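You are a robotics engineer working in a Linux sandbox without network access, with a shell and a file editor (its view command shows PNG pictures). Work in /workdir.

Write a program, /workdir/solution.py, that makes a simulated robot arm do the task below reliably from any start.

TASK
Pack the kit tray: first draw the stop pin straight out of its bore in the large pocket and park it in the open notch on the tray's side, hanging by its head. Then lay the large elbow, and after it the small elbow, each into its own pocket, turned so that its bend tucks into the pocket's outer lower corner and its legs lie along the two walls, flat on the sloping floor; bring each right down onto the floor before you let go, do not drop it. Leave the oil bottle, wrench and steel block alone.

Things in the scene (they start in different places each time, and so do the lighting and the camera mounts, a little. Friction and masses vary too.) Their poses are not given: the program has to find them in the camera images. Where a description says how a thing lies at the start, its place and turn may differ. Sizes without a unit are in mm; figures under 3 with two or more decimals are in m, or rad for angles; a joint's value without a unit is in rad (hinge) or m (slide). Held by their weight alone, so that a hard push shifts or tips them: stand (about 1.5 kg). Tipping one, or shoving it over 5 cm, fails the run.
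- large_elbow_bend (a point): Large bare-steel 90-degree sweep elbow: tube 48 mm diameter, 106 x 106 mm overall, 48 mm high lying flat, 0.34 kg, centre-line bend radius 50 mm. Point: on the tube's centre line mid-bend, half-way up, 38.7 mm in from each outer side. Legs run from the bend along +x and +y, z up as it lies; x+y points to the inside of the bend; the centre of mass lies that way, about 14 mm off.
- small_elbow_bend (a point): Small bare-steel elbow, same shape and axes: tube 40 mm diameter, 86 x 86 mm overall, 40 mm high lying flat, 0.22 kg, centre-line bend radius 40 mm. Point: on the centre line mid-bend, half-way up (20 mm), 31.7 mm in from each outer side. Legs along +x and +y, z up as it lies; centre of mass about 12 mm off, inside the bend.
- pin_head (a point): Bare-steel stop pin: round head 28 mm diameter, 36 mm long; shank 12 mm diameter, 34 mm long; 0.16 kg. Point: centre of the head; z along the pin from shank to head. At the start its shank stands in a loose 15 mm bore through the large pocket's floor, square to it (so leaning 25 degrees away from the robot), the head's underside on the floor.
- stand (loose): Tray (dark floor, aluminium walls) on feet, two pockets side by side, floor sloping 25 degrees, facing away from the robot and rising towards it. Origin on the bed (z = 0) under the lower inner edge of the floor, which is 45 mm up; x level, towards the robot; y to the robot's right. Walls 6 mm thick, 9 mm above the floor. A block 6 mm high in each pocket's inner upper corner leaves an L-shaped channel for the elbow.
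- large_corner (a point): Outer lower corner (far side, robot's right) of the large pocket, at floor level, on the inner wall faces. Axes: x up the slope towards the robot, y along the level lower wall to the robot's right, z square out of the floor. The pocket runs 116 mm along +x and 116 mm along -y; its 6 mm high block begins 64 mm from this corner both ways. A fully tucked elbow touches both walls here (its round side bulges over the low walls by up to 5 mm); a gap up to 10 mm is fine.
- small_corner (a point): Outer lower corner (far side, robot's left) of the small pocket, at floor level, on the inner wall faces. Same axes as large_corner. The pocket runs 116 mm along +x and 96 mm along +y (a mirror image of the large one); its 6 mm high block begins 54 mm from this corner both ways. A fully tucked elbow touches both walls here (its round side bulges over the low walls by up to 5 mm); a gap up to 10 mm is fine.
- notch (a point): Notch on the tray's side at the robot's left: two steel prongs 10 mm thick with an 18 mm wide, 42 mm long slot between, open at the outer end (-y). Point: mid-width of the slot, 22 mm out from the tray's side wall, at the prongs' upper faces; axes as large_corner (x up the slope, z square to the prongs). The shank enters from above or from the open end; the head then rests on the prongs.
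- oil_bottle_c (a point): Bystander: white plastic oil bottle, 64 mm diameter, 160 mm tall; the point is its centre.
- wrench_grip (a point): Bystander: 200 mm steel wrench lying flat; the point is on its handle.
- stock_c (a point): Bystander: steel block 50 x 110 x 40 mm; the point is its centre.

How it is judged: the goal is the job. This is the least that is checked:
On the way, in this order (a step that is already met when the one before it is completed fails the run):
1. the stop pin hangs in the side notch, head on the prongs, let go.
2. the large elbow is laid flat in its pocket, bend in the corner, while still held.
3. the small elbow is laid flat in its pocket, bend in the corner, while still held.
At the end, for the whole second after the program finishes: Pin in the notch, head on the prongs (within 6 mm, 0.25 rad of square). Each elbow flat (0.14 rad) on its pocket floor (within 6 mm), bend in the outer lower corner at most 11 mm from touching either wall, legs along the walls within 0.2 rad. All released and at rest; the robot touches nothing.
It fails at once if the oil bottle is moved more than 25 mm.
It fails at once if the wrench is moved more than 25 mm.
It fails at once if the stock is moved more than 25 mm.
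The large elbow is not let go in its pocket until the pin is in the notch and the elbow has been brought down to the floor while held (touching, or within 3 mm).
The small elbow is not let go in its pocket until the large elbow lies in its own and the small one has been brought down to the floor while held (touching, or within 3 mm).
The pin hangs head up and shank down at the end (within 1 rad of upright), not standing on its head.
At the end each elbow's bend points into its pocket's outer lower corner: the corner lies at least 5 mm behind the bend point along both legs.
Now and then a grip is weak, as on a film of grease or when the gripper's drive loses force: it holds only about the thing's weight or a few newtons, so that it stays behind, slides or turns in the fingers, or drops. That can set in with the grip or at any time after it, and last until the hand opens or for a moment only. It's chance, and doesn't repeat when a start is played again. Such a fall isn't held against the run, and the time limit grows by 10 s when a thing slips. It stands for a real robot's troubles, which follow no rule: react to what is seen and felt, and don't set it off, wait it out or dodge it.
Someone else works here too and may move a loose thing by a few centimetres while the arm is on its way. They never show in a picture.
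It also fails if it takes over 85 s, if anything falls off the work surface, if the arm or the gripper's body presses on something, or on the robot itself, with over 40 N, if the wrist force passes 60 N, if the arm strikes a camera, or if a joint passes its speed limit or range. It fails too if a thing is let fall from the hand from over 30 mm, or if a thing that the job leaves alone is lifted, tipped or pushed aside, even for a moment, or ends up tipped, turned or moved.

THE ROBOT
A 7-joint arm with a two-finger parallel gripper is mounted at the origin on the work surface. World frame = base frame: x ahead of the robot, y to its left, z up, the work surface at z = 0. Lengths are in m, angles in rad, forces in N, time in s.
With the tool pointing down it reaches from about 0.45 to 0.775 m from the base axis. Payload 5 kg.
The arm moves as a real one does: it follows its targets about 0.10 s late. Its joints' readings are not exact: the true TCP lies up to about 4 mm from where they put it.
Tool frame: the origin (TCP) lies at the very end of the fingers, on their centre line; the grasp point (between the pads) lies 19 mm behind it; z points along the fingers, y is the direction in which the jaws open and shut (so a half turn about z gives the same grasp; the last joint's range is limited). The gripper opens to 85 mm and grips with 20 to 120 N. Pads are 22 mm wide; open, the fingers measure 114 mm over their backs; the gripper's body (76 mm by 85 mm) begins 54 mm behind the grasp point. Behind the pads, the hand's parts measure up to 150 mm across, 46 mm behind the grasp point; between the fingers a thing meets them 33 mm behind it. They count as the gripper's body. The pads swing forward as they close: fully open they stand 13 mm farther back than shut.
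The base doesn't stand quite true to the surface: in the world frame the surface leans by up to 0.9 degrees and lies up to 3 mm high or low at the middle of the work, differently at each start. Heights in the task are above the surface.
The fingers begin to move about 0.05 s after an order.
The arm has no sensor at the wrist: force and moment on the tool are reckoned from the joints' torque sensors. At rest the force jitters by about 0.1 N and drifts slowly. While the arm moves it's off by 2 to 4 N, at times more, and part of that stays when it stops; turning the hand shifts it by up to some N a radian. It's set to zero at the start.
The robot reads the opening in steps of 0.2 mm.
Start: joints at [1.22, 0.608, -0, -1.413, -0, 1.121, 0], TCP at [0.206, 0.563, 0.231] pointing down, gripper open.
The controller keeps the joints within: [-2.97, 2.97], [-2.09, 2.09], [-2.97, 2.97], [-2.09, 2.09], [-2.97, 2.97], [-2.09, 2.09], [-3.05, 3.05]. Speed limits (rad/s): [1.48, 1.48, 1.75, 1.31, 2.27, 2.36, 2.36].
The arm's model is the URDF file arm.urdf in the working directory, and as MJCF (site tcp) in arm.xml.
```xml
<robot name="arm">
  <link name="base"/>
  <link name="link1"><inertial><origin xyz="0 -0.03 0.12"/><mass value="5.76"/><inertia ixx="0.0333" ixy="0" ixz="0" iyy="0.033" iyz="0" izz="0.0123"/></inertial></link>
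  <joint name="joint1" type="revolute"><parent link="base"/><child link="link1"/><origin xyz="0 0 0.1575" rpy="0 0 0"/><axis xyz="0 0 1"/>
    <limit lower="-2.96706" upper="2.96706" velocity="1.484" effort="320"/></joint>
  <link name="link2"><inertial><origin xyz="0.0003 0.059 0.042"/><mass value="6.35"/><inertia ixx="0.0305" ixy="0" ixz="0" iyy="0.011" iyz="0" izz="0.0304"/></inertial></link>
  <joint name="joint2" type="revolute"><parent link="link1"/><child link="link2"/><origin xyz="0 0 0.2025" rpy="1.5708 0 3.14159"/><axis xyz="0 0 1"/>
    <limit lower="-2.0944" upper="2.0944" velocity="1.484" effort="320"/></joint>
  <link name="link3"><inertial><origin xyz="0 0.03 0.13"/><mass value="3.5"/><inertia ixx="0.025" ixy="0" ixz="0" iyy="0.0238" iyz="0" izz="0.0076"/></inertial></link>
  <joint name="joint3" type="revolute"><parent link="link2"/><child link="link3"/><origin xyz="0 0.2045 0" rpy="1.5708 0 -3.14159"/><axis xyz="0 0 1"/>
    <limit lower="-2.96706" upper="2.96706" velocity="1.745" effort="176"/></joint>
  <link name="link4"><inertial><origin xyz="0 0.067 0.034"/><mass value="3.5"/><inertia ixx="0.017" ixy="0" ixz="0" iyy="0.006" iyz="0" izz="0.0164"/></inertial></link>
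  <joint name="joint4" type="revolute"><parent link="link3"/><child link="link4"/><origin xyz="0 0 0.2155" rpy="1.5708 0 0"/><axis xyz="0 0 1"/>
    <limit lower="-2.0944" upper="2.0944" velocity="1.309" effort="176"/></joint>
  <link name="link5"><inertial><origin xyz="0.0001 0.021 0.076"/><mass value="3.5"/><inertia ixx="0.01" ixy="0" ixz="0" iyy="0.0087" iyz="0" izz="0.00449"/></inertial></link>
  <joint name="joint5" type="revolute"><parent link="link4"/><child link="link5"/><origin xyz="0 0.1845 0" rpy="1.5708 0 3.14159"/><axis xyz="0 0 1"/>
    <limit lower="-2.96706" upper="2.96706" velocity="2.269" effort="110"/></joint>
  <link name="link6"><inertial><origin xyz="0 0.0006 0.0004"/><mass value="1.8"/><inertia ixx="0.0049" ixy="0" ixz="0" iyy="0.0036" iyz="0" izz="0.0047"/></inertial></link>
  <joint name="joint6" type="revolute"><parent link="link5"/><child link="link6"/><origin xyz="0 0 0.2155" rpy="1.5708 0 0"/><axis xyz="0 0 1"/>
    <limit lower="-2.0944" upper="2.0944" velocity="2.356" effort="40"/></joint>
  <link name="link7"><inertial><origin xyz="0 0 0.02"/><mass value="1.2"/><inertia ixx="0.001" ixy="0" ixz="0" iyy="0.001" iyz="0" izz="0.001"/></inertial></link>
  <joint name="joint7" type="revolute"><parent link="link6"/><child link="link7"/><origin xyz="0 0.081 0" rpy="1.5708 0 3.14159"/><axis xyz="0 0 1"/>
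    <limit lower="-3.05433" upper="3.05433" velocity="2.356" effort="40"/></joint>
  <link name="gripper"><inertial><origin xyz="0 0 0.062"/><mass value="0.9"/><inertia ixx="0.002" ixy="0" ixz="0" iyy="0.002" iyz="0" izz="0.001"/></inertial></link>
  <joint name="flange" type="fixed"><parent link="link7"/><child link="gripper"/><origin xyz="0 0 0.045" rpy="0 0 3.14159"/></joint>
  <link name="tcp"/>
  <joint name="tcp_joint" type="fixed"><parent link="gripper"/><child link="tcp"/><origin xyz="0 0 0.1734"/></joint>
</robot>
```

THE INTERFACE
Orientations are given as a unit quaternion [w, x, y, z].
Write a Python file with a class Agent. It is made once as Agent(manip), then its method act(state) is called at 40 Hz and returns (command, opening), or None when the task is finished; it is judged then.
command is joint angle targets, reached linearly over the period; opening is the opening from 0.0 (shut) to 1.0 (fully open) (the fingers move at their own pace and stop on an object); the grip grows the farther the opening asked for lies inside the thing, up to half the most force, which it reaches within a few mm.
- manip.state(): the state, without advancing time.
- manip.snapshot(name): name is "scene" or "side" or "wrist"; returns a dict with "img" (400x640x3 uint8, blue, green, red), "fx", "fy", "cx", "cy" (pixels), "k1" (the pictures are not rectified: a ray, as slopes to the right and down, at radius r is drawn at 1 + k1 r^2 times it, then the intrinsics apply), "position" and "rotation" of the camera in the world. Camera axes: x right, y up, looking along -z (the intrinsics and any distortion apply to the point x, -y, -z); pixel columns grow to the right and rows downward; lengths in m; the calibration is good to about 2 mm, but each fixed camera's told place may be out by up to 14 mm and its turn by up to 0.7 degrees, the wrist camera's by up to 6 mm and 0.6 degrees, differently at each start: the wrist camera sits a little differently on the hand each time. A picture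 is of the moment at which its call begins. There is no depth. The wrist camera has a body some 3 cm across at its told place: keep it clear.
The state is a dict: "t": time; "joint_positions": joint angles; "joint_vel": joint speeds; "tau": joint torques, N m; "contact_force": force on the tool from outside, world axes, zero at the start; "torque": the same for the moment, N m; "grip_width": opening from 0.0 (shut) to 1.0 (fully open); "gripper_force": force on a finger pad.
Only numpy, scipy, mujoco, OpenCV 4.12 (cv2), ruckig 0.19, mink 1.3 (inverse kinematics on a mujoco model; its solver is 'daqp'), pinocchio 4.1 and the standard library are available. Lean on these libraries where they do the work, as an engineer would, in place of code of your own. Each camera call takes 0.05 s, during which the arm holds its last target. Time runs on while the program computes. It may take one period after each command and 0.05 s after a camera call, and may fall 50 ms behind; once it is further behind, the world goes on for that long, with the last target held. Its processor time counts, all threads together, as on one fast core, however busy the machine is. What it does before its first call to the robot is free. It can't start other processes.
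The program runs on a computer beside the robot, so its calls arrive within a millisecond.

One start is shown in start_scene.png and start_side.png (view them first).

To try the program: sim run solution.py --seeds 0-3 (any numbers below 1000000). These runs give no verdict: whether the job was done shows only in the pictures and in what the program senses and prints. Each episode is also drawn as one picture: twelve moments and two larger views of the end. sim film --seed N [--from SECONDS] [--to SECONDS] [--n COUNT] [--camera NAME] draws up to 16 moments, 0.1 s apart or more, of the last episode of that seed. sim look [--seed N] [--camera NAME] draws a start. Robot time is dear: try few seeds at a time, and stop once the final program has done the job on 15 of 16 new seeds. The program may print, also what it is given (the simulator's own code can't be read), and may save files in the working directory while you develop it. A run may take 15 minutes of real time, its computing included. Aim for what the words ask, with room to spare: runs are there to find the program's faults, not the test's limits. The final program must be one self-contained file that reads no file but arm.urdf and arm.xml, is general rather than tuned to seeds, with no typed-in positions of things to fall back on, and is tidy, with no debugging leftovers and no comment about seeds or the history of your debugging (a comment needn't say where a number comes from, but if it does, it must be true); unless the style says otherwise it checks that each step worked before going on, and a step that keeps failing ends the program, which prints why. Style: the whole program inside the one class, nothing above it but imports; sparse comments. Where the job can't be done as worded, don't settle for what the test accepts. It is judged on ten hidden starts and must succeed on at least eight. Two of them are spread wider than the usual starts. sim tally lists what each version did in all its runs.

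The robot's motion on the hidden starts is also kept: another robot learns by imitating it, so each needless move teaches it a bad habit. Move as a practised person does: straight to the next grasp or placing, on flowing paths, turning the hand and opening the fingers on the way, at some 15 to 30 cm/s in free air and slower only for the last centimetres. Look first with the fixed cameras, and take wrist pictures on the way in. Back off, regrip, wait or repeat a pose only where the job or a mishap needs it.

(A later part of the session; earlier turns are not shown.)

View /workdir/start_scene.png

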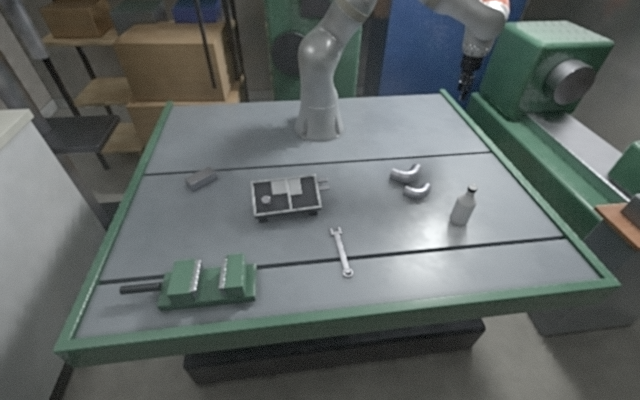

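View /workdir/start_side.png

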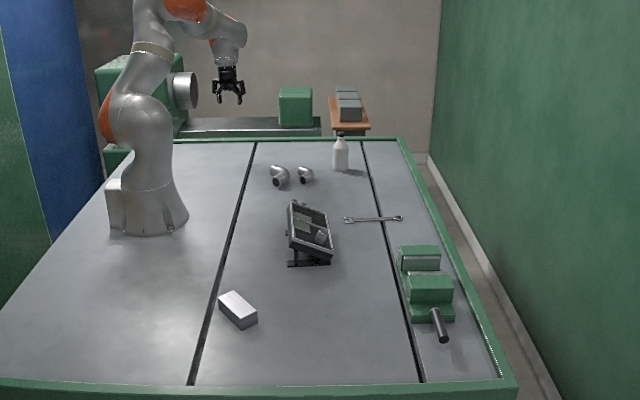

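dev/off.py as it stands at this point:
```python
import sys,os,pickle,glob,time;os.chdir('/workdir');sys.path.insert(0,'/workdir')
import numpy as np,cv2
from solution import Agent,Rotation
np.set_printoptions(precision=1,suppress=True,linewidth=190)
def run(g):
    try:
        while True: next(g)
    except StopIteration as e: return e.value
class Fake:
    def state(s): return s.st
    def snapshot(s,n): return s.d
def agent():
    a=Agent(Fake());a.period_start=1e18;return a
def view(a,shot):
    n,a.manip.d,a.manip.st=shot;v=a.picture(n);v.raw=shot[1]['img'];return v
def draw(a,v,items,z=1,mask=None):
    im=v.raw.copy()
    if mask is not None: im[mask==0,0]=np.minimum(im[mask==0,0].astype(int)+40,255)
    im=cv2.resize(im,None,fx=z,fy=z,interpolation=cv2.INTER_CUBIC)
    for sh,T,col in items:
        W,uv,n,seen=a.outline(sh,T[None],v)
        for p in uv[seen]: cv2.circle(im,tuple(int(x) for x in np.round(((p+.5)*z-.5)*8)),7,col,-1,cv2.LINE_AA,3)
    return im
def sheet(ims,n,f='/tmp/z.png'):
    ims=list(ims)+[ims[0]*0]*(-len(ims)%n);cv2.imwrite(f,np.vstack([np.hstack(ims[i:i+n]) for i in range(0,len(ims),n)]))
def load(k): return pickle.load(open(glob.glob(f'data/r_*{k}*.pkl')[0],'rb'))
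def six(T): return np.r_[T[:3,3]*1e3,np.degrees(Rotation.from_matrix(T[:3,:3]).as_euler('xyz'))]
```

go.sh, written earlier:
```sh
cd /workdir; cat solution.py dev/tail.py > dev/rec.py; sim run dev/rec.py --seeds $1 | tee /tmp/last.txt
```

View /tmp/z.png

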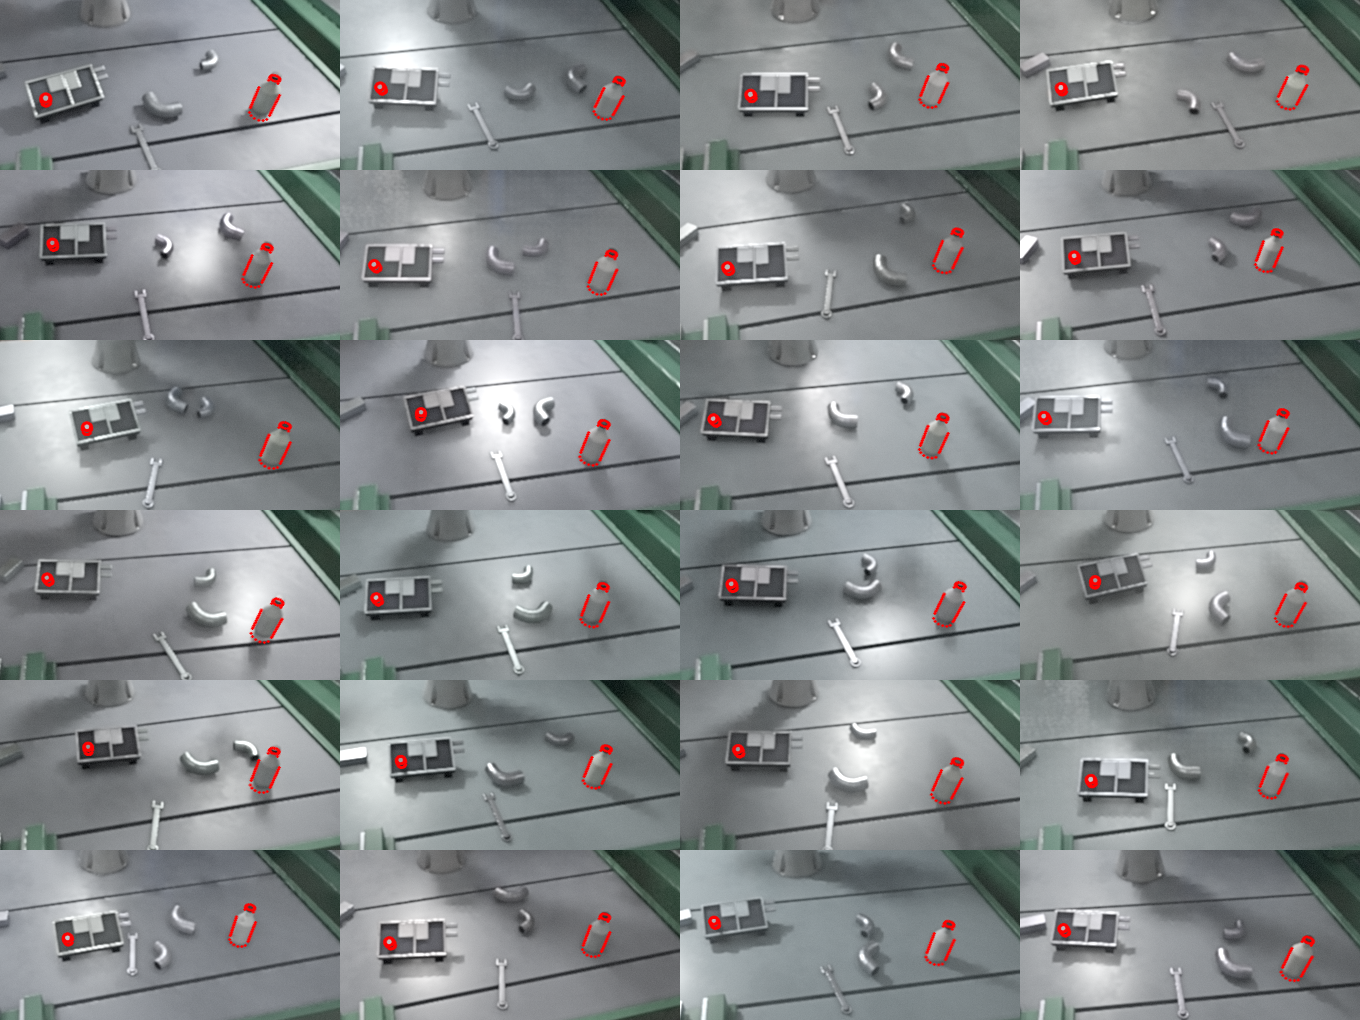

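```bash
cd /workdir; cat > dev/show.py <<'E'
import sys;sys.path.insert(0,'dev')
from off import *
r=load(sys.argv[1]);a=agent();lo,hi=(map(float,sys.argv[2:4]) if len(sys.argv)>2 else (0,99))
sh={t.name:t.shape for t in a.things+[a.tray]};sh['pads']=a.pad_shape();ims={}
for f in r['fits']:
    if not lo<=f['t']<=hi: continue
    ref=f['hand'] if f['held']==f['name'] else f['tray'] if f['name']!='tray' and f['tray'] is not None and (np.linalg.inv(f['tray'])@f['T'])[2,3]>0.005 and abs((np.linalg.inv(f['tray'])@f['T'])[1,3])<.15 else np.eye(4)
    print(f"{f['t']:.2f} #{f['idx']} {f['fn'][:13]:13} {f['name'][:5]:5} q={f['q']:.2f}",six(np.linalg.inv(ref)@f['T']),'d=%.0f'%(1e3*np.linalg.norm(f['hand'][:3,3]-f['T'][:3,3])))
    if f['idx']<3: continue
    v=view(a,r['shots'][f['idx']]);v.camera=f['cam']
    if f['idx'] in ims: v.raw=ims[f['idx']]
    ims[f['idx']]=draw(a,v,[(sh[f['name']],f['T'],(0,255,0) if f['name']=='tray' else (0,0,255))],mask=None if f['idx'] in ims else v.mask)
    cv2.putText(ims[f['idx']],'#%d'%f['idx'],(5,20),0,.6,(0,255,255),2)
sheet(list(ims.values())[:18],3)
p=None
for st,c,ph,cpu,_ in r['log']:
    k='/'.join(x for x in ph.split('/')[:2])
    if k!=p and lo<=st['t']<=hi: print('%.2f'%st['t'],k,end='; ')
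    p=k
print('\ncpu',np.sort([x[3] for x in r['log']])[-12:]*1e3)
E
bash dev/go.sh 1-2
```

```text
seed 1: ran (12.25 s)
  peaks (forces smoothed over 0.04 s; joint_speed as a share of its limit): {'wrist_N': 13.0, 'joint_speed': 0.56}
  printed:
    10.9 s, large elbow: the hand met resistance.
    Stopped: no recovery.
    key 13647507
seed 2: ran (13.87 s)
  peaks (forces smoothed over 0.04 s; joint_speed as a share of its limit): {'wrist_N': 17.32, 'joint_speed': 0.57}; upsets: ['large_elbow was moved 19 mm at 9.9 s']
  printed:
    12.6 s, large elbow: the hand met resistance.
    Stopped: no recovery.
    key 13628291
seed 1 drawn, picture: /workdir/pics/film_32_1.png
seed 2 drawn, picture: /workdir/pics/film_32_2.png
2 run
```

```bash
cd /workdir; python dev/show.py 13628291 | tail -32;  python dev/show.py 13647507
```

View /tmp/z.png

View /workdir/pics/film_32_1.png

```text
0.10 #2 calibrate_wri pads  q=0.95 [205.9 559.1 230.2 180.    0.   69.9] d=4
0.50 #0 find_tray     tray  q=0.61 [ 657.7 -158.2   45.    -0.   -25.   171.6] d=871
4.00 #7 sight_tray    tray  q=0.87 [ 657.1 -176.7   43.2   -0.2  -24.9  168.6] d=174
4.00 #7 sight         pin   q=0.43 [37.4 69.4 18.  -0.  -0.  -0. ] d=194
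4.42 #8 sight_tray    tray  q=0.74 [ 658.3 -176.7   42.    -0.1  -24.9  168.5] d=101
4.42 #8 sight         pin   q=0.42 [38.7 70.3 17.9 -0.  -0.  -0. ] d=82
6.30 #9 sight_in_hand pin   q=0.58 [   0.6   -0.4   -4.7  180.     8.3 -180. ] d=5
6.38 #9 sight_tray    tray  q=0.82 [ 658.3 -174.5   42.8   -0.1  -24.8  168.6] d=129
6.80 #10 sight_in_hand pin   q=0.54 [   0.6   -0.4   -4.6 -180.     8.  -180. ] d=5
6.88 #10 sight_tray    tray  q=0.82 [ 657.  -174.4   43.3   -0.2  -24.8  168.7] d=166
8.55 #11 sight_tray    tray  q=0.49 [ 660.5 -153.4   44.7   -0.2  -24.9  168.8] d=146
8.55 #11 sight         pin   q=0.43 [  85.1 -137.    18.    -0.     0.     0. ] d=9
9.95 #12 sight         large q=0.49 [467.5 333.6  22.9  -0.    0.   10.8] d=188
10.38 #13 sight         large q=0.25 [482.9 327.9  22.8  -0.    0.   -2.3] d=82
10.90 #14 sight         large q=0.36 [482.6 323.5  22.7  -0.   -0.   10.5] d=53
11.47 #15 sight         large q=0.38 [482.  323.2  22.7  -0.   -0.   10.3] d=51
0.00 first_look/find_tray; 0.50 first_look/find_bottle; 0.57 pick/choose_grip; 0.60 pick/swing_in; 3.25 pick/home_in; 4.45 pick/until_within; 5.03 pick/grasp; 5.28 pick/until_within; 5.72 place/home_in; 6.88 place/set_down; 7.97 place/let_go; 8.12 place/until_within; 8.45 place/glance; 8.47 place/sight; 8.57 pick/home_in; 11.47 pick/until_within; 12.18 pick/grasp; 12.43 pick/until_within; 12.57 ; 
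cpu [26.  27.1 27.9 28.  29.3 29.5 32.4 37.8 39.9 58.8 73.  75.9]
0.10 #2 calibrate_wri pads  q=0.88 [ 201.9  562.2  232.2 -180.    -0.    69.9] d=5
0.47 #0 find_tray     tray  q=0.68 [ 628.8 -214.6   45.    -0.   -25.  -167.7] d=905
4.17 #7 sight_tray    tray  q=0.85 [ 614.4 -219.6   44.8   -0.   -25.  -169. ] d=157
4.17 #7 sight         pin   q=0.43 [36.9 69.  18.  -0.  -0.  -0. ] d=188
4.60 #8 sight_tray    tray  q=0.86 [ 615.2 -220.1   44.3   -0.   -25.1 -169.1] d=96
4.60 #8 sight         pin   q=0.42 [38.5 69.7 17.9 -0.   0.  -0. ] d=82
6.45 #9 sight_in_hand pin   q=0.63 [   0.6   -0.4   -4.8 -180.     8.3  180. ] d=5
6.53 #9 sight_tray    tray  q=0.85 [ 615.2 -220.1   44.4    0.   -25.1 -169.1] d=129
6.95 #10 sight_in_hand pin   q=0.60 [   0.6   -0.5   -4.8 -179.9    8.1  180. ] d=5
7.03 #10 sight_tray    tray  q=0.88 [ 614.2 -220.3   44.7   -0.   -25.1 -169. ] d=166
8.70 #11 sight_tray    tray  q=0.82 [ 614.  -220.5   44.8    0.   -25.2 -169. ] d=164
8.70 #11 sight         pin   q=0.42 [  80.9 -137.2   17.9    0.     0.     0. ] d=11
9.40 #12 sight         large q=0.66 [671.8  71.2  23.9  -0.   -0.   51.2] d=189
9.82 #13 sight         large q=0.53 [670.8  72.   21.9  -0.    0.   51.3] d=90
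0.00 first_look/find_tray; 0.47 first_look/find_bottle; 0.55 pick/choose_grip; 0.57 pick/swing_in; 3.33 pick/home_in; 4.60 pick/until_within; 5.17 pick/grasp; 5.42 pick/until_within; 5.88 place/home_in; 7.03 place/set_down; 8.12 place/let_go; 8.28 place/until_within; 8.60 place/glance; 8.62 place/sight; 8.72 pick/home_in; 9.85 pick/until_within; 10.55 pick/grasp; 10.80 pick/until_within; 10.95 ; 
cpu [28.6 28.6 29.8 30.1 31.5 33.6 33.8 44.  59.9 61.7 72.6 73. ]
```

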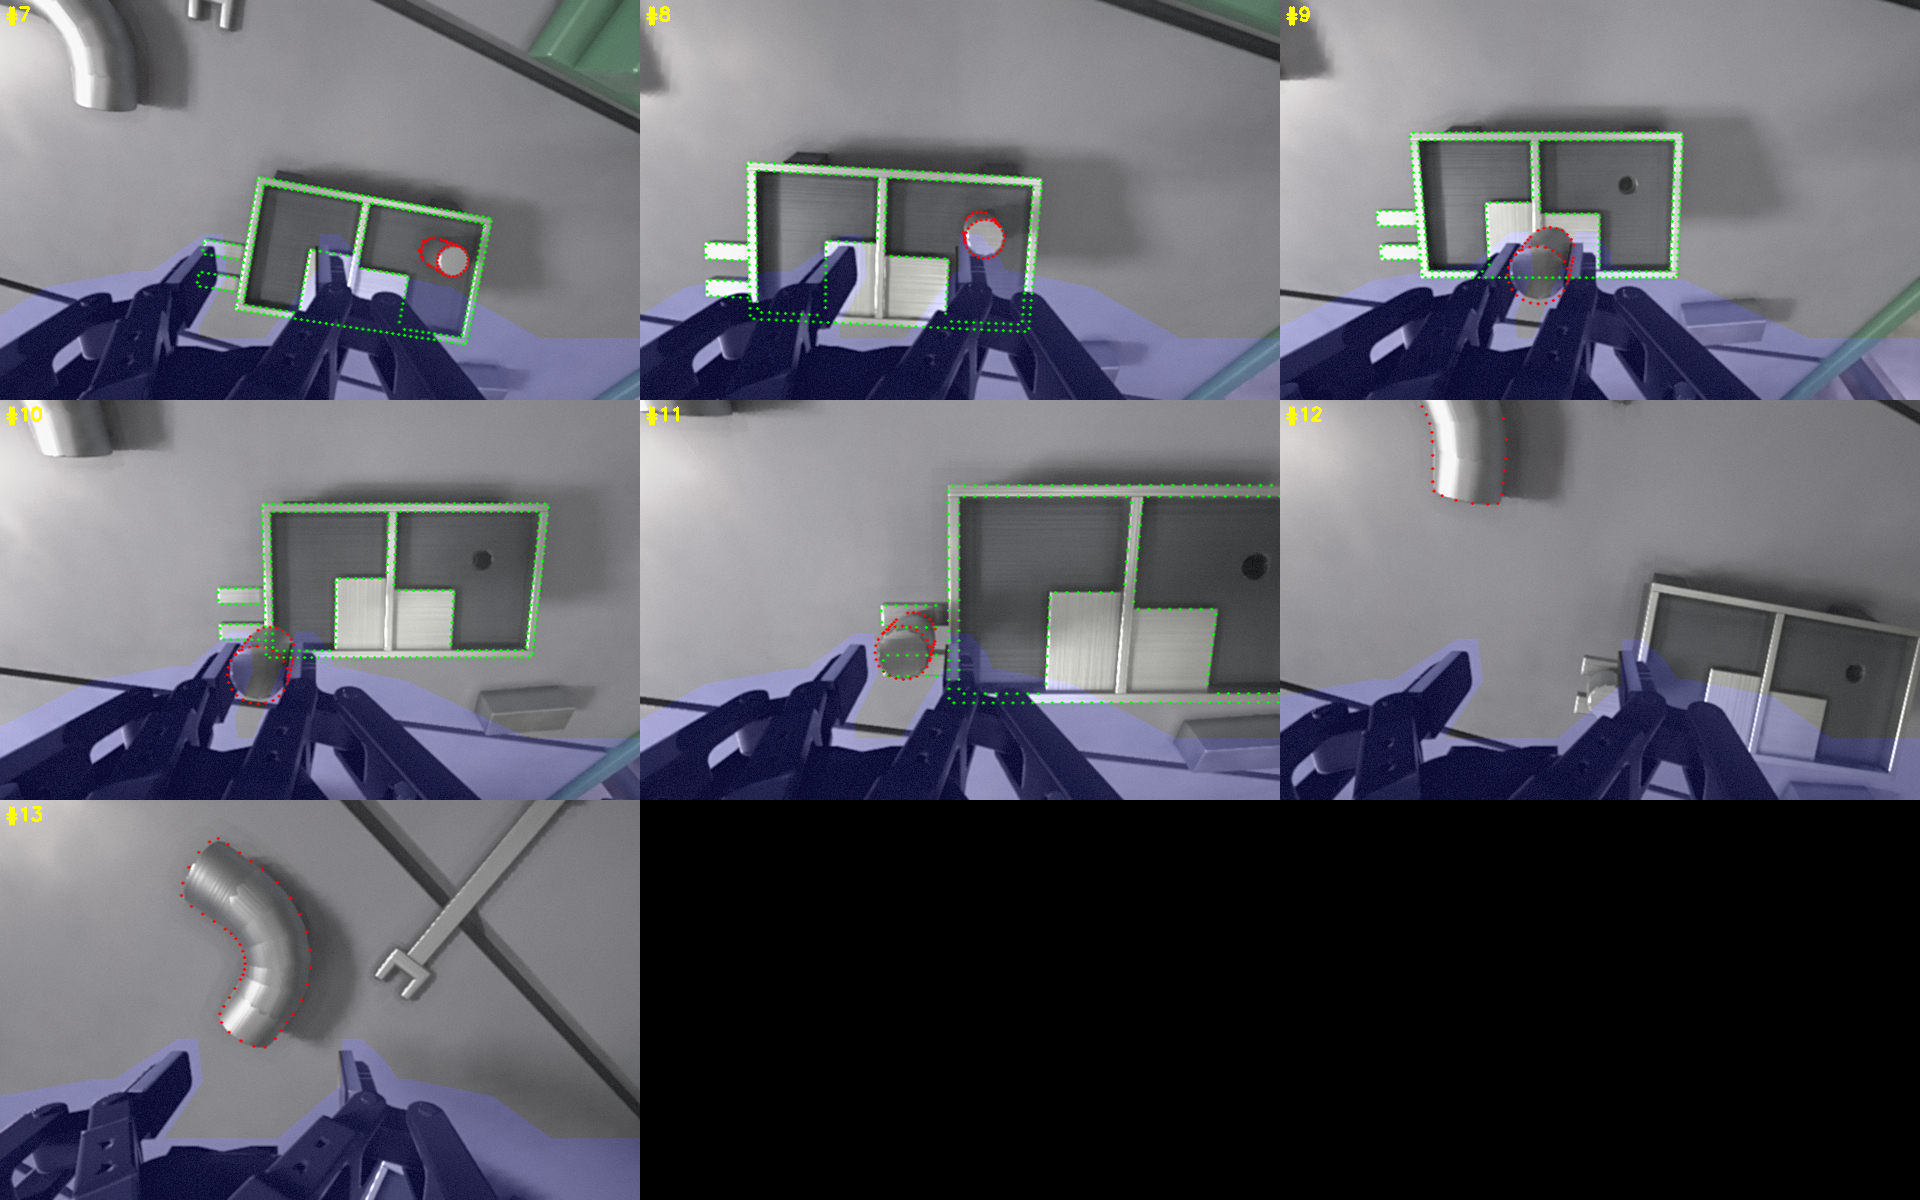

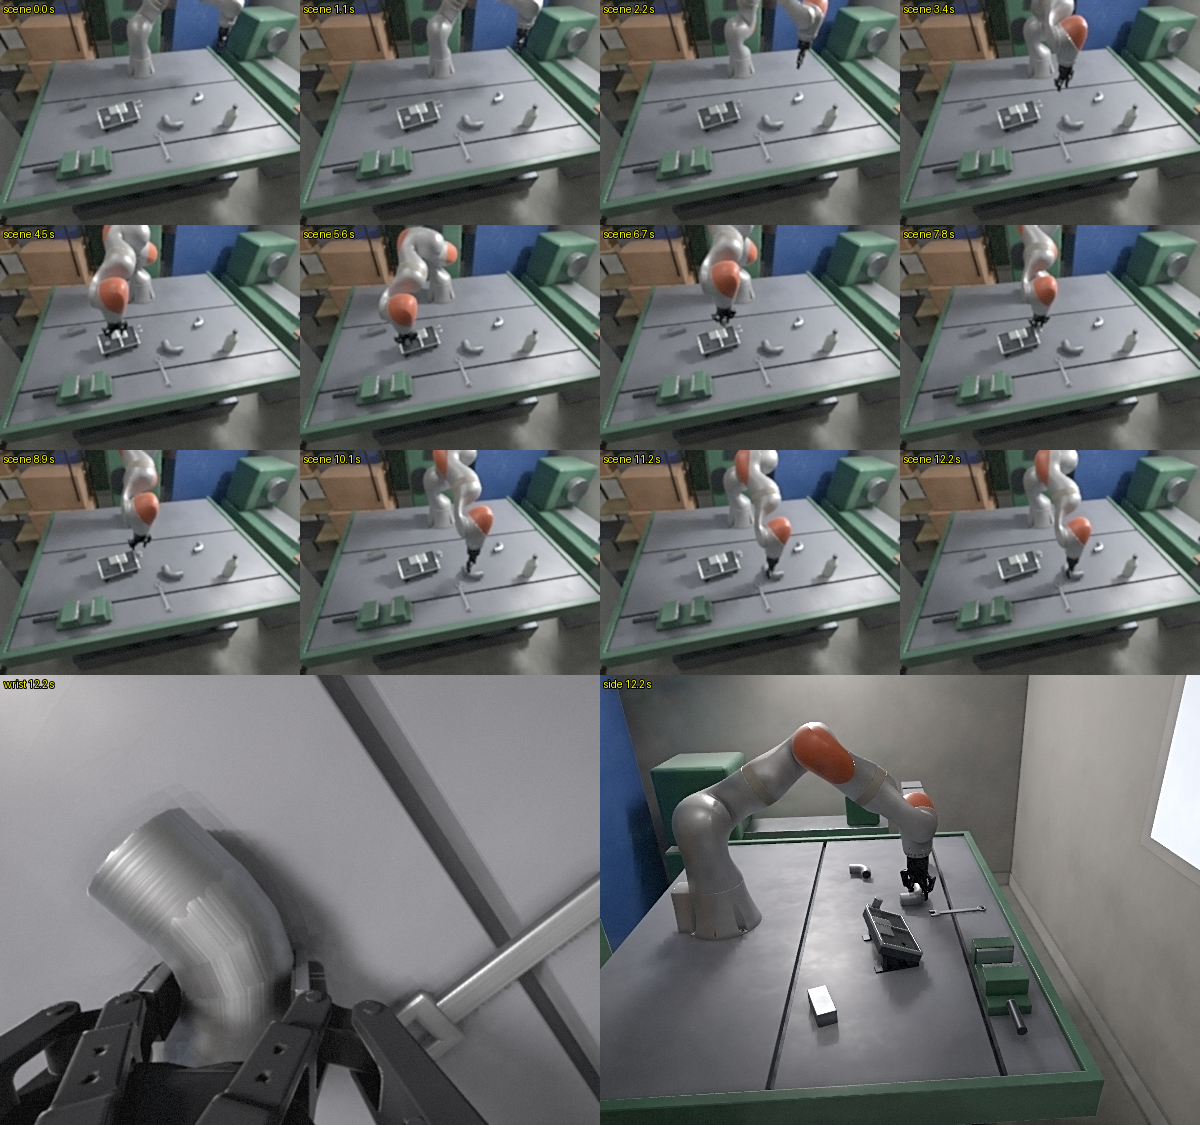

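```bash
cd /workdir; cat > dev/force.py <<'E'
import sys;sys.path.insert(0,'dev')
from off import *
r=load(sys.argv[1]);a=agent();lo,hi=map(float,sys.argv[2:4]);k=int(sys.argv[4]) if len(sys.argv)>4 else 1
for st,c,ph,cpu,tray in r['log'][::k]:
    if lo<=st['t']<=hi:
        a.state=st;H=a.hand();F=st['contact_force']
        print('%.3f'%st['t'],ph[-28:].rjust(28),'w',H[:3,3]*1e3,'tray',(np.linalg.inv(tray)@H)[:3,3]*1e3,'F',F,'Ft',F@tray[:3,:3],'w %.1f g %.1f'%(st['grip_width']*85,st['gripper_force']))
E
python dev/force.py 13647507 4.9 5.8 2; echo; python dev/force.py 13647507 7.2 8.4;echo; python dev/force.py 13647507 10.4 11; python dev/show.py 13628291 >/dev/null
```

View /tmp/z.png

```text
4.900       pick/until_within/tick w [ 611.9 -291.1  112.8] tray [44.1 69.1 55. ] F [-2.7  0.4  3.1] Ft [ 3.7 -0.9  1.7] w 52.1 g 0.0
4.950       pick/until_within/tick w [ 610.5 -291.8  107.7] tray [43.3 69.6 49.8] F [-2.  -0.5  1.8] Ft [2.6 0.2 0.8] w 52.1 g 0.0
5.000       pick/until_within/tick w [ 608.9 -292.3  102. ] tray [42.4 69.7 43.9] F [-3.3 -0.3  2.2] Ft [ 3.9 -0.3  0.6] w 52.1 g 0.0
5.050       pick/until_within/tick w [ 607.1 -292.7   96. ] tray [41.5 69.8 37.6] F [-2.9  1.   2.3] Ft [ 3.4 -1.5  0.9] w 52.1 g 0.0
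5.100       pick/until_within/tick w [ 605.3 -293.    89.9] tray [40.6 69.8 31.4] F [-1.8  1.2  2.3] Ft [ 2.4 -1.5  1.4] w 52.1 g 0.0
5.150       pick/until_within/tick w [ 603.7 -293.3   84.2] tray [39.7 69.7 25.5] F [-2.4  1.1  2.2] Ft [ 2.9 -1.6  1.1] w 52.1 g 0.0
5.200                   pick/grasp w [ 602.2 -293.6   79.4] tray [39.  69.7 20.5] F [-2.5  1.   1.3] Ft [ 2.6 -1.5  0.2] w 52.1 g 0.0
5.250                   pick/grasp w [ 601.1 -293.7   75.9] tray [38.5 69.7 16.9] F [-3.   1.4  0.7] Ft [ 2.8 -2.  -0.5] w 49.7 g 0.0
5.300                   pick/grasp w [ 600.6 -293.9   73.8] tray [38.1 69.7 14.8] F [-3.2  0.8  1.1] Ft [ 3.2 -1.4 -0.2] w 42.5 g 0.0
5.350                   pick/grasp w [ 600.3 -293.9   72.8] tray [38.  69.7 13.7] F [-2.8  0.7  1.6] Ft [ 3.1 -1.2  0.3] w 35.0 g 0.0
5.400                   pick/grasp w [ 600.2 -294.    72.4] tray [37.9 69.7 13.3] F [-1.9  1.7  4.7] Ft [ 3.4 -2.   3.5] w 27.6 g 2.8
5.450       pick/until_within/tick w [ 600.3 -294.    72.6] tray [37.9 69.8 13.5] F [-2.7  0.5  8.4] Ft [ 5.9 -1.   6.6] w 26.1 g 58.7
5.500       pick/until_within/tick w [ 600.3 -294.    72.6] tray [37.9 69.8 13.5] F [-2.6  0.7  9.3] Ft [ 6.2 -1.2  7.4] w 26.1 g 58.7
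5.550       pick/until_within/tick w [ 600.3 -294.    72.7] tray [37.9 69.8 13.6] F [-3.4  0.2  4.3] Ft [ 4.9 -0.8  2.5] w 26.1 g 58.8
5.600       pick/until_within/tick w [ 600.5 -293.9   73.1] tray [37.9 69.7 14. ] F [-5.   0.1 -0.5] Ft [ 4.2 -1.  -2.6] w 25.9 g 59.0
5.650       pick/until_within/tick w [ 601.1 -293.7   74.5] tray [37.9 69.7 15.6] F [-4.9  0.1 -2.5] Ft [ 3.3 -1.  -4.4] w 25.9 g 59.0
5.700       pick/until_within/tick w [ 602.4 -293.5   77.4] tray [37.9 69.7 18.8] F [-4.8 -0.2 -2.7] Ft [ 3.1 -0.7 -4.5] w 25.9 g 59.0
5.750       pick/until_within/tick w [ 604.4 -293.1   81.7] tray [37.9 69.7 23.6] F [-3.7 -0.4 -2.7] Ft [ 2.3 -0.3 -4. ] w 25.9 g 59.0
5.800       pick/until_within/tick w [ 607.  -292.6   87.3] tray [37.9 69.7 29.8] F [-3.7 -0.7 -3.4] Ft [ 2.   0.  -4.7] w 25.9 g 59.0

7.200 e/set_down/until_within/tick w [542.3 -99.1 145. ] tray [  85.6 -132.6   70.5] F [-2.9  0.2 -0.5] Ft [ 2.3 -0.7 -1.6] w 25.9 g 59.1
7.225 e/set_down/until_within/tick w [541.4 -98.  143.1] tray [  85.5 -133.9   68.5] F [-2.5  0.2 -0.1] Ft [ 2.1 -0.6 -1.1] w 25.9 g 59.1
7.250 e/set_down/until_within/tick w [540.4 -97.3 141.3] tray [  85.5 -134.8   66.5] F [-3.4  0.7 -0.2] Ft [ 2.8 -1.4 -1.5] w 25.9 g 59.1
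7.275 e/set_down/until_within/tick w [539.5 -96.8 139.4] tray [  85.4 -135.5   64.5] F [-2.2  0.5  0.6] Ft [ 2.2 -1.  -0.3] w 25.9 g 59.1
7.300 e/set_down/until_within/tick w [538.5 -96.6 137.5] tray [  85.4 -135.9   62.3] F [-2.8  0.5  0.2] Ft [ 2.5 -1.  -0.9] w 25.9 g 59.1
7.325 e/set_down/until_within/tick w [537.5 -96.5 135.4] tray [  85.4 -136.2   60.1] F [-2.8  0.5  1.2] Ft [ 3.  -1.1 -0. ] w 25.9 g 59.1
7.350 e/set_down/until_within/tick w [536.5 -96.6 133.2] tray [  85.4 -136.3   57.6] F [-2.4 -0.3  0.9] Ft [ 2.5 -0.1 -0.2] w 25.9 g 59.1
7.375 e/set_down/until_within/tick w [535.4 -96.7 130.9] tray [  85.4 -136.4   55.1] F [-1.8 -0.5  1.5] Ft [2.3 0.2 0.6] w 25.9 g 59.1
7.400 e/set_down/until_within/tick w [534.3 -96.8 128.6] tray [  85.4 -136.4   52.5] F [-2.1  0.4  0.4] Ft [ 1.9 -0.8 -0.5] w 25.9 g 59.1
7.425 e/set_down/until_within/tick w [533.2 -97.  126.1] tray [  85.4 -136.5   49.8] F [-3.4  0.2  0.3] Ft [ 3.1 -0.8 -1.1] w 25.9 g 59.1
7.450 e/set_down/until_within/tick w [532.  -97.2 123.7] tray [  85.4 -136.5   47.1] F [-3.6  1.1 -0.1] Ft [ 3.  -1.8 -1.5] w 25.9 g 59.1
7.475 e/set_down/until_within/tick w [530.9 -97.4 121.2] tray [  85.4 -136.5   44.4] F [-3.2  0.5 -0.2] Ft [ 2.7 -1.1 -1.5] w 25.9 g 59.1
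7.500 e/set_down/until_within/tick w [529.8 -97.6 118.8] tray [  85.4 -136.5   41.7] F [-2.9  1.2  0.6] Ft [ 2.6 -1.7 -0.6] w 25.9 g 59.1
7.525 e/set_down/until_within/tick w [528.6 -97.8 116.3] tray [  85.4 -136.5   38.9] F [-3.3  0.3  1. ] Ft [ 3.3 -0.9 -0.5] w 25.9 g 59.1
7.550 e/set_down/until_within/tick w [527.5 -98.  113.8] tray [  85.4 -136.5   36.2] F [-2.8  0.3 -0.1] Ft [ 2.4 -0.8 -1.2] w 25.9 g 59.1
7.575          place/set_down/tick w [526.3 -98.2 111.4] tray [  85.4 -136.5   33.6] F [-2.6  0.4  0.7] Ft [ 2.6 -0.9 -0.5] w 25.9 g 59.1
7.600          place/set_down/tick w [525.3 -98.4 109.1] tray [  85.4 -136.5   31. ] F [-2.3  0.8 -0.8] Ft [ 1.6 -1.2 -1.6] w 25.9 g 59.1
7.625          place/set_down/tick w [524.2 -98.6 106.9] tray [  85.5 -136.6   28.6] F [-1.8  0.1 -1.2] Ft [ 1.1 -0.5 -1.9] w 25.9 g 59.1
7.650          place/set_down/tick w [523.3 -98.8 104.9] tray [  85.5 -136.6   26.4] F [-1.9 -0.6 -0.7] Ft [ 1.5  0.2 -1.4] w 25.9 g 59.1
7.675          place/set_down/tick w [522.5 -99.  103.2] tray [  85.5 -136.6   24.4] F [-2.   0.2 -0.6] Ft [ 1.5 -0.5 -1.4] w 25.9 g 59.1
7.700          place/set_down/tick w [521.8 -99.1 101.7] tray [  85.5 -136.6   22.8] F [-2.   0.4 -0.4] Ft [ 1.5 -0.8 -1.1] w 25.9 g 59.1
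7.725          place/set_down/tick w [521.2 -99.2 100.4] tray [  85.5 -136.6   21.4] F [-1.8  0.3  0.2] Ft [ 1.6 -0.6 -0.6] w 25.9 g 59.1
7.750          place/set_down/tick w [520.7 -99.3  99.4] tray [  85.5 -136.6   20.2] F [-1.7 -0.1  0.6] Ft [ 1.7 -0.3 -0.2] w 25.9 g 59.1
7.775          place/set_down/tick w [520.3 -99.4  98.6] tray [  85.5 -136.6   19.3] F [-1.8  0.4  0.9] Ft [ 1.9 -0.8  0.1] w 25.9 g 59.1
7.800          place/set_down/tick w [520.1 -99.4  97.9] tray [  85.5 -136.6   18.6] F [-1.7  0.3  0.9] Ft [ 1.9 -0.6  0.1] w 25.9 g 59.1
7.825          place/set_down/tick w [519.8 -99.5  97.3] tray [  85.5 -136.6   18. ] F [-2.2  0.4  0.8] Ft [ 2.3 -0.8 -0.2] w 25.9 g 59.1
7.850          place/set_down/tick w [519.6 -99.5  96.9] tray [  85.5 -136.6   17.5] F [-2.1  0.6  0.7] Ft [ 2.1 -1.  -0.2] w 25.9 g 59.1
7.875          place/set_down/tick w [519.4 -99.5  96.5] tray [  85.5 -136.6   17. ] F [-1.7  0.3  0.5] Ft [ 1.7 -0.6 -0.2] w 25.9 g 59.1
7.900          place/set_down/tick w [519.2 -99.6  96.1] tray [  85.5 -136.6   16.6] F [-1.9  0.1  0.5] Ft [ 1.8 -0.5 -0.3] w 25.9 g 59.1
7.925          place/set_down/tick w [519.1 -99.6  95.7] tray [  85.5 -136.6   16.2] F [-2.3 -0.2  0.4] Ft [ 2.2 -0.2 -0.6] w 25.9 g 59.1
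7.950          place/set_down/tick w [518.9 -99.6  95.3] tray [  85.5 -136.6   15.8] F [-1.6 -0.5  0.9] Ft [1.9 0.2 0.1] w 25.9 g 59.1
7.975          place/set_down/tick w [518.8 -99.7  95. ] tray [  85.5 -136.6   15.4] F [-1.2 -0.5  1. ] Ft [1.6 0.2 0.3] w 25.9 g 59.1
8.000          place/set_down/tick w [518.6 -99.7  94.7] tray [  85.5 -136.6   15. ] F [-1.2 -0.4  1. ] Ft [1.6 0.2 0.4] w 25.9 g 59.1
8.025          place/set_down/tick w [518.4 -99.7  94.3] tray [  85.5 -136.6   14.6] F [-1.3 -0.4  0.8] Ft [1.6 0.2 0.2] w 25.9 g 59.1
8.050          place/set_down/tick w [518.3 -99.8  94. ] tray [  85.5 -136.6   14.3] F [-1.9 -0.2  1.1] Ft [ 2.2 -0.1  0.2] w 25.9 g 59.1
8.075          place/set_down/tick w [518.1 -99.8  93.6] tray [  85.5 -136.6   13.9] F [-1.8  0.5  1.4] Ft [ 2.1 -0.8  0.5] w 25.9 g 59.1
8.100          place/set_down/tick w [518.  -99.8  93.3] tray [  85.5 -136.6   13.5] F [-1.8 -0.1  1.5] Ft [ 2.2 -0.3  0.6] w 25.9 g 59.1
8.125                 place/let_go w [517.9 -99.9  93. ] tray [  85.4 -136.5   13.2] F [ 1.2  1.  13.5] Ft [ 4.5 -0.8 12.8] w 25.9 g 60.2
8.150                 place/let_go w [517.9 -99.9  92.8] tray [  85.3 -136.5   13.1] F [ 2.7  2.  19. ] Ft [ 5.3 -1.5 18.4] w 25.9 g 60.7
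8.175                 place/let_go w [518.  -99.9  92.8] tray [  85.2 -136.5   13.1] F [ 2.5  1.9 17.6] Ft [ 4.9 -1.4 17.1] w 25.9 g 60.9
8.200                 place/let_go w [518.  -99.9  92.8] tray [  85.2 -136.5   13.1] F [-2.1  0.6  2.7] Ft [ 2.9 -1.   1.6] w 28.5 g 0.0
8.225                 place/let_go w [517.9 -99.9  92.8] tray [  85.3 -136.6   13.1] F [-2.   0.6  2.6] Ft [ 2.8 -1.   1.5] w 32.0 g 0.0
8.250                 place/let_go w [517.8 -99.8  92.9] tray [  85.4 -136.6   13.1] F [-2.1  0.7  2.6] Ft [ 2.8 -1.1  1.6] w 35.6 g 0.0
8.275      place/until_within/tick w [517.8 -99.8  92.9] tray [  85.4 -136.6   13.1] F [-2.1  0.5  2.7] Ft [ 2.9 -0.9  1.6] w 39.3 g 0.0
8.300      place/until_within/tick w [517.9 -99.8  92.9] tray [  85.4 -136.6   13.2] F [-2.   0.4  2.8] Ft [ 2.9 -0.8  1.7] w 41.5 g 0.0
8.325      place/until_within/tick w [517.9 -99.8  93. ] tray [  85.4 -136.6   13.2] F [-1.9  0.4  2.7] Ft [ 2.8 -0.8  1.6] w 41.9 g 0.0
8.350      place/until_within/tick w [517.9 -99.8  93. ] tray [  85.4 -136.6   13.2] F [-2.1  0.3  2.5] Ft [ 2.9 -0.7  1.5] w 41.9 g 0.0
8.375      place/until_within/tick w [517.9 -99.8  93. ] tray [  85.4 -136.6   13.3] F [-2.2  0.3  2.5] Ft [ 3.  -0.7  1.4] w 41.9 g 0.0
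8.400      place/until_within/tick w [517.9 -99.8  93.2] tray [  85.5 -136.6   13.4] F [-2.2  0.5  2.1] Ft [ 2.8 -1.   1. ] w 41.9 g 0.0

10.400       pick/until_within/tick w [669.9  72.8  33.8] tray [-105.2 -277.2   37.2] F [-0.6 -0.5  1.5] Ft [1.3 0.3 1.1] w 74.5 g 0.0
10.425       pick/until_within/tick w [669.9  72.8  30.5] tray [-106.5 -277.2   34.3] F [-0.8  0.5  2. ] Ft [ 1.4 -0.6  1.5] w 74.5 g 0.0
10.450       pick/until_within/tick w [669.9  72.8  27.3] tray [-107.9 -277.2   31.4] F [-0.2  0.7  2.2] Ft [ 1.  -0.7  2. ] w 74.5 g 0.0
10.475       pick/until_within/tick w [669.9  72.8  24.1] tray [-109.2 -277.2   28.5] F [0.  1.  1.3] Ft [ 0.4 -1.   1.3] w 74.5 g 0.0
10.500       pick/until_within/tick w [669.9  72.8  21.1] tray [-110.5 -277.2   25.7] F [0.2 1.3 1.3] Ft [ 0.2 -1.3  1.4] w 74.5 g 0.0
10.525       pick/until_within/tick w [669.8  72.8  18.2] tray [-111.7 -277.2   23.1] F [-1.   0.8  0.5] Ft [ 0.9 -0.9  0.1] w 74.5 g 0.0
10.550                   pick/grasp w [669.8  72.8  15.5] tray [-112.8 -277.2   20.7] F [-1.2  0.3 -0.3] Ft [ 0.9 -0.5 -0.8] w 74.5 g 0.0
10.575                   pick/grasp w [669.8  72.8  13.2] tray [-113.8 -277.2   18.6] F [-0.5  0.  -0.5] Ft [ 0.2 -0.1 -0.7] w 74.5 g 0.0
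10.600                   pick/grasp w [669.7  72.8  11.2] tray [-114.6 -277.2   16.7] F [ 0.2  0.5 -1. ] Ft [-0.7 -0.5 -0.8] w 74.5 g 0.0
10.625                   pick/grasp w [669.7  72.7   9.6] tray [-115.3 -277.2   15.3] F [ 0.1 -0.6 -1.2] Ft [-0.5  0.6 -1.1] w 72.1 g 0.0
10.650                   pick/grasp w [669.7  72.7   8.4] tray [-115.8 -277.2   14.1] F [-0.6  0.  -0.2] Ft [ 0.4 -0.2 -0.5] w 68.7 g 0.0
10.675                   pick/grasp w [669.7  72.8   7.5] tray [-116.1 -277.2   13.3] F [-0.7 -0.4 -0. ] Ft [ 0.7  0.2 -0.4] w 65.2 g 0.0
10.700                   pick/grasp w [669.7  72.7   6.8] tray [-116.4 -277.2   12.8] F [-0.7 -0.1 -0. ] Ft [ 0.7 -0.  -0.3] w 61.6 g 0.0
10.725                   pick/grasp w [669.7  72.8   6.4] tray [-116.6 -277.2   12.4] F [-0.3 -0.6  0.4] Ft [0.6 0.5 0.2] w 58.1 g 0.0
10.750                   pick/grasp w [669.7  72.8   6.2] tray [-116.7 -277.2   12.2] F [-0.4 -0.6  0.7] Ft [0.7 0.5 0.5] w 54.4 g 0.0
10.775                   pick/grasp w [669.8  72.8   6.1] tray [-116.8 -277.2   12.1] F [-0.8 -0.2  2.6] Ft [1.8 0.  2. ] w 50.5 g 1.1
10.800       pick/until_within/tick w [669.9  72.7   6.1] tray [-116.9 -277.2   12.2] F [-5.9 -3.  20.7] Ft [14.6  1.8 16. ] w 47.7 g 56.2
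10.825       pick/until_within/tick w [670.1  72.7   6.3] tray [-117.  -277.1   12.5] F [-2.7 -1.2 11.7] Ft [7.6 0.7 9.4] w 47.7 g 56.1
10.850       pick/until_within/tick w [670.1  72.7   6.4] tray [-117.  -277.1   12.5] F [-1.6 -1.6 12.6] Ft [ 7.   1.3 10.6] w 47.7 g 56.4
10.875       pick/until_within/tick w [670.1  72.7   6.4] tray [-117.  -277.1   12.5] F [-1.5 -1.4 12.1] Ft [ 6.8  1.1 10.2] w 47.7 g 56.4
10.900       pick/until_within/tick w [670.1  72.7   6.4] tray [-116.9 -277.1   12.5] F [-1.1 -1.3 10.1] Ft [5.5 1.1 8.6] w 47.7 g 56.2
10.925       pick/until_within/tick w [670.   72.7   6.5] tray [-116.9 -277.1   12.6] F [-0.6 -1.1  6.2] Ft [3.4 1.  5.2] w 47.7 g 56.8
10.950                              w [670.   72.7   6.6] tray [-116.8 -277.1   12.7] F [ 0.3 -0.6  0.3] Ft [-0.   0.6  0.3] w 47.7 g 58.2
```

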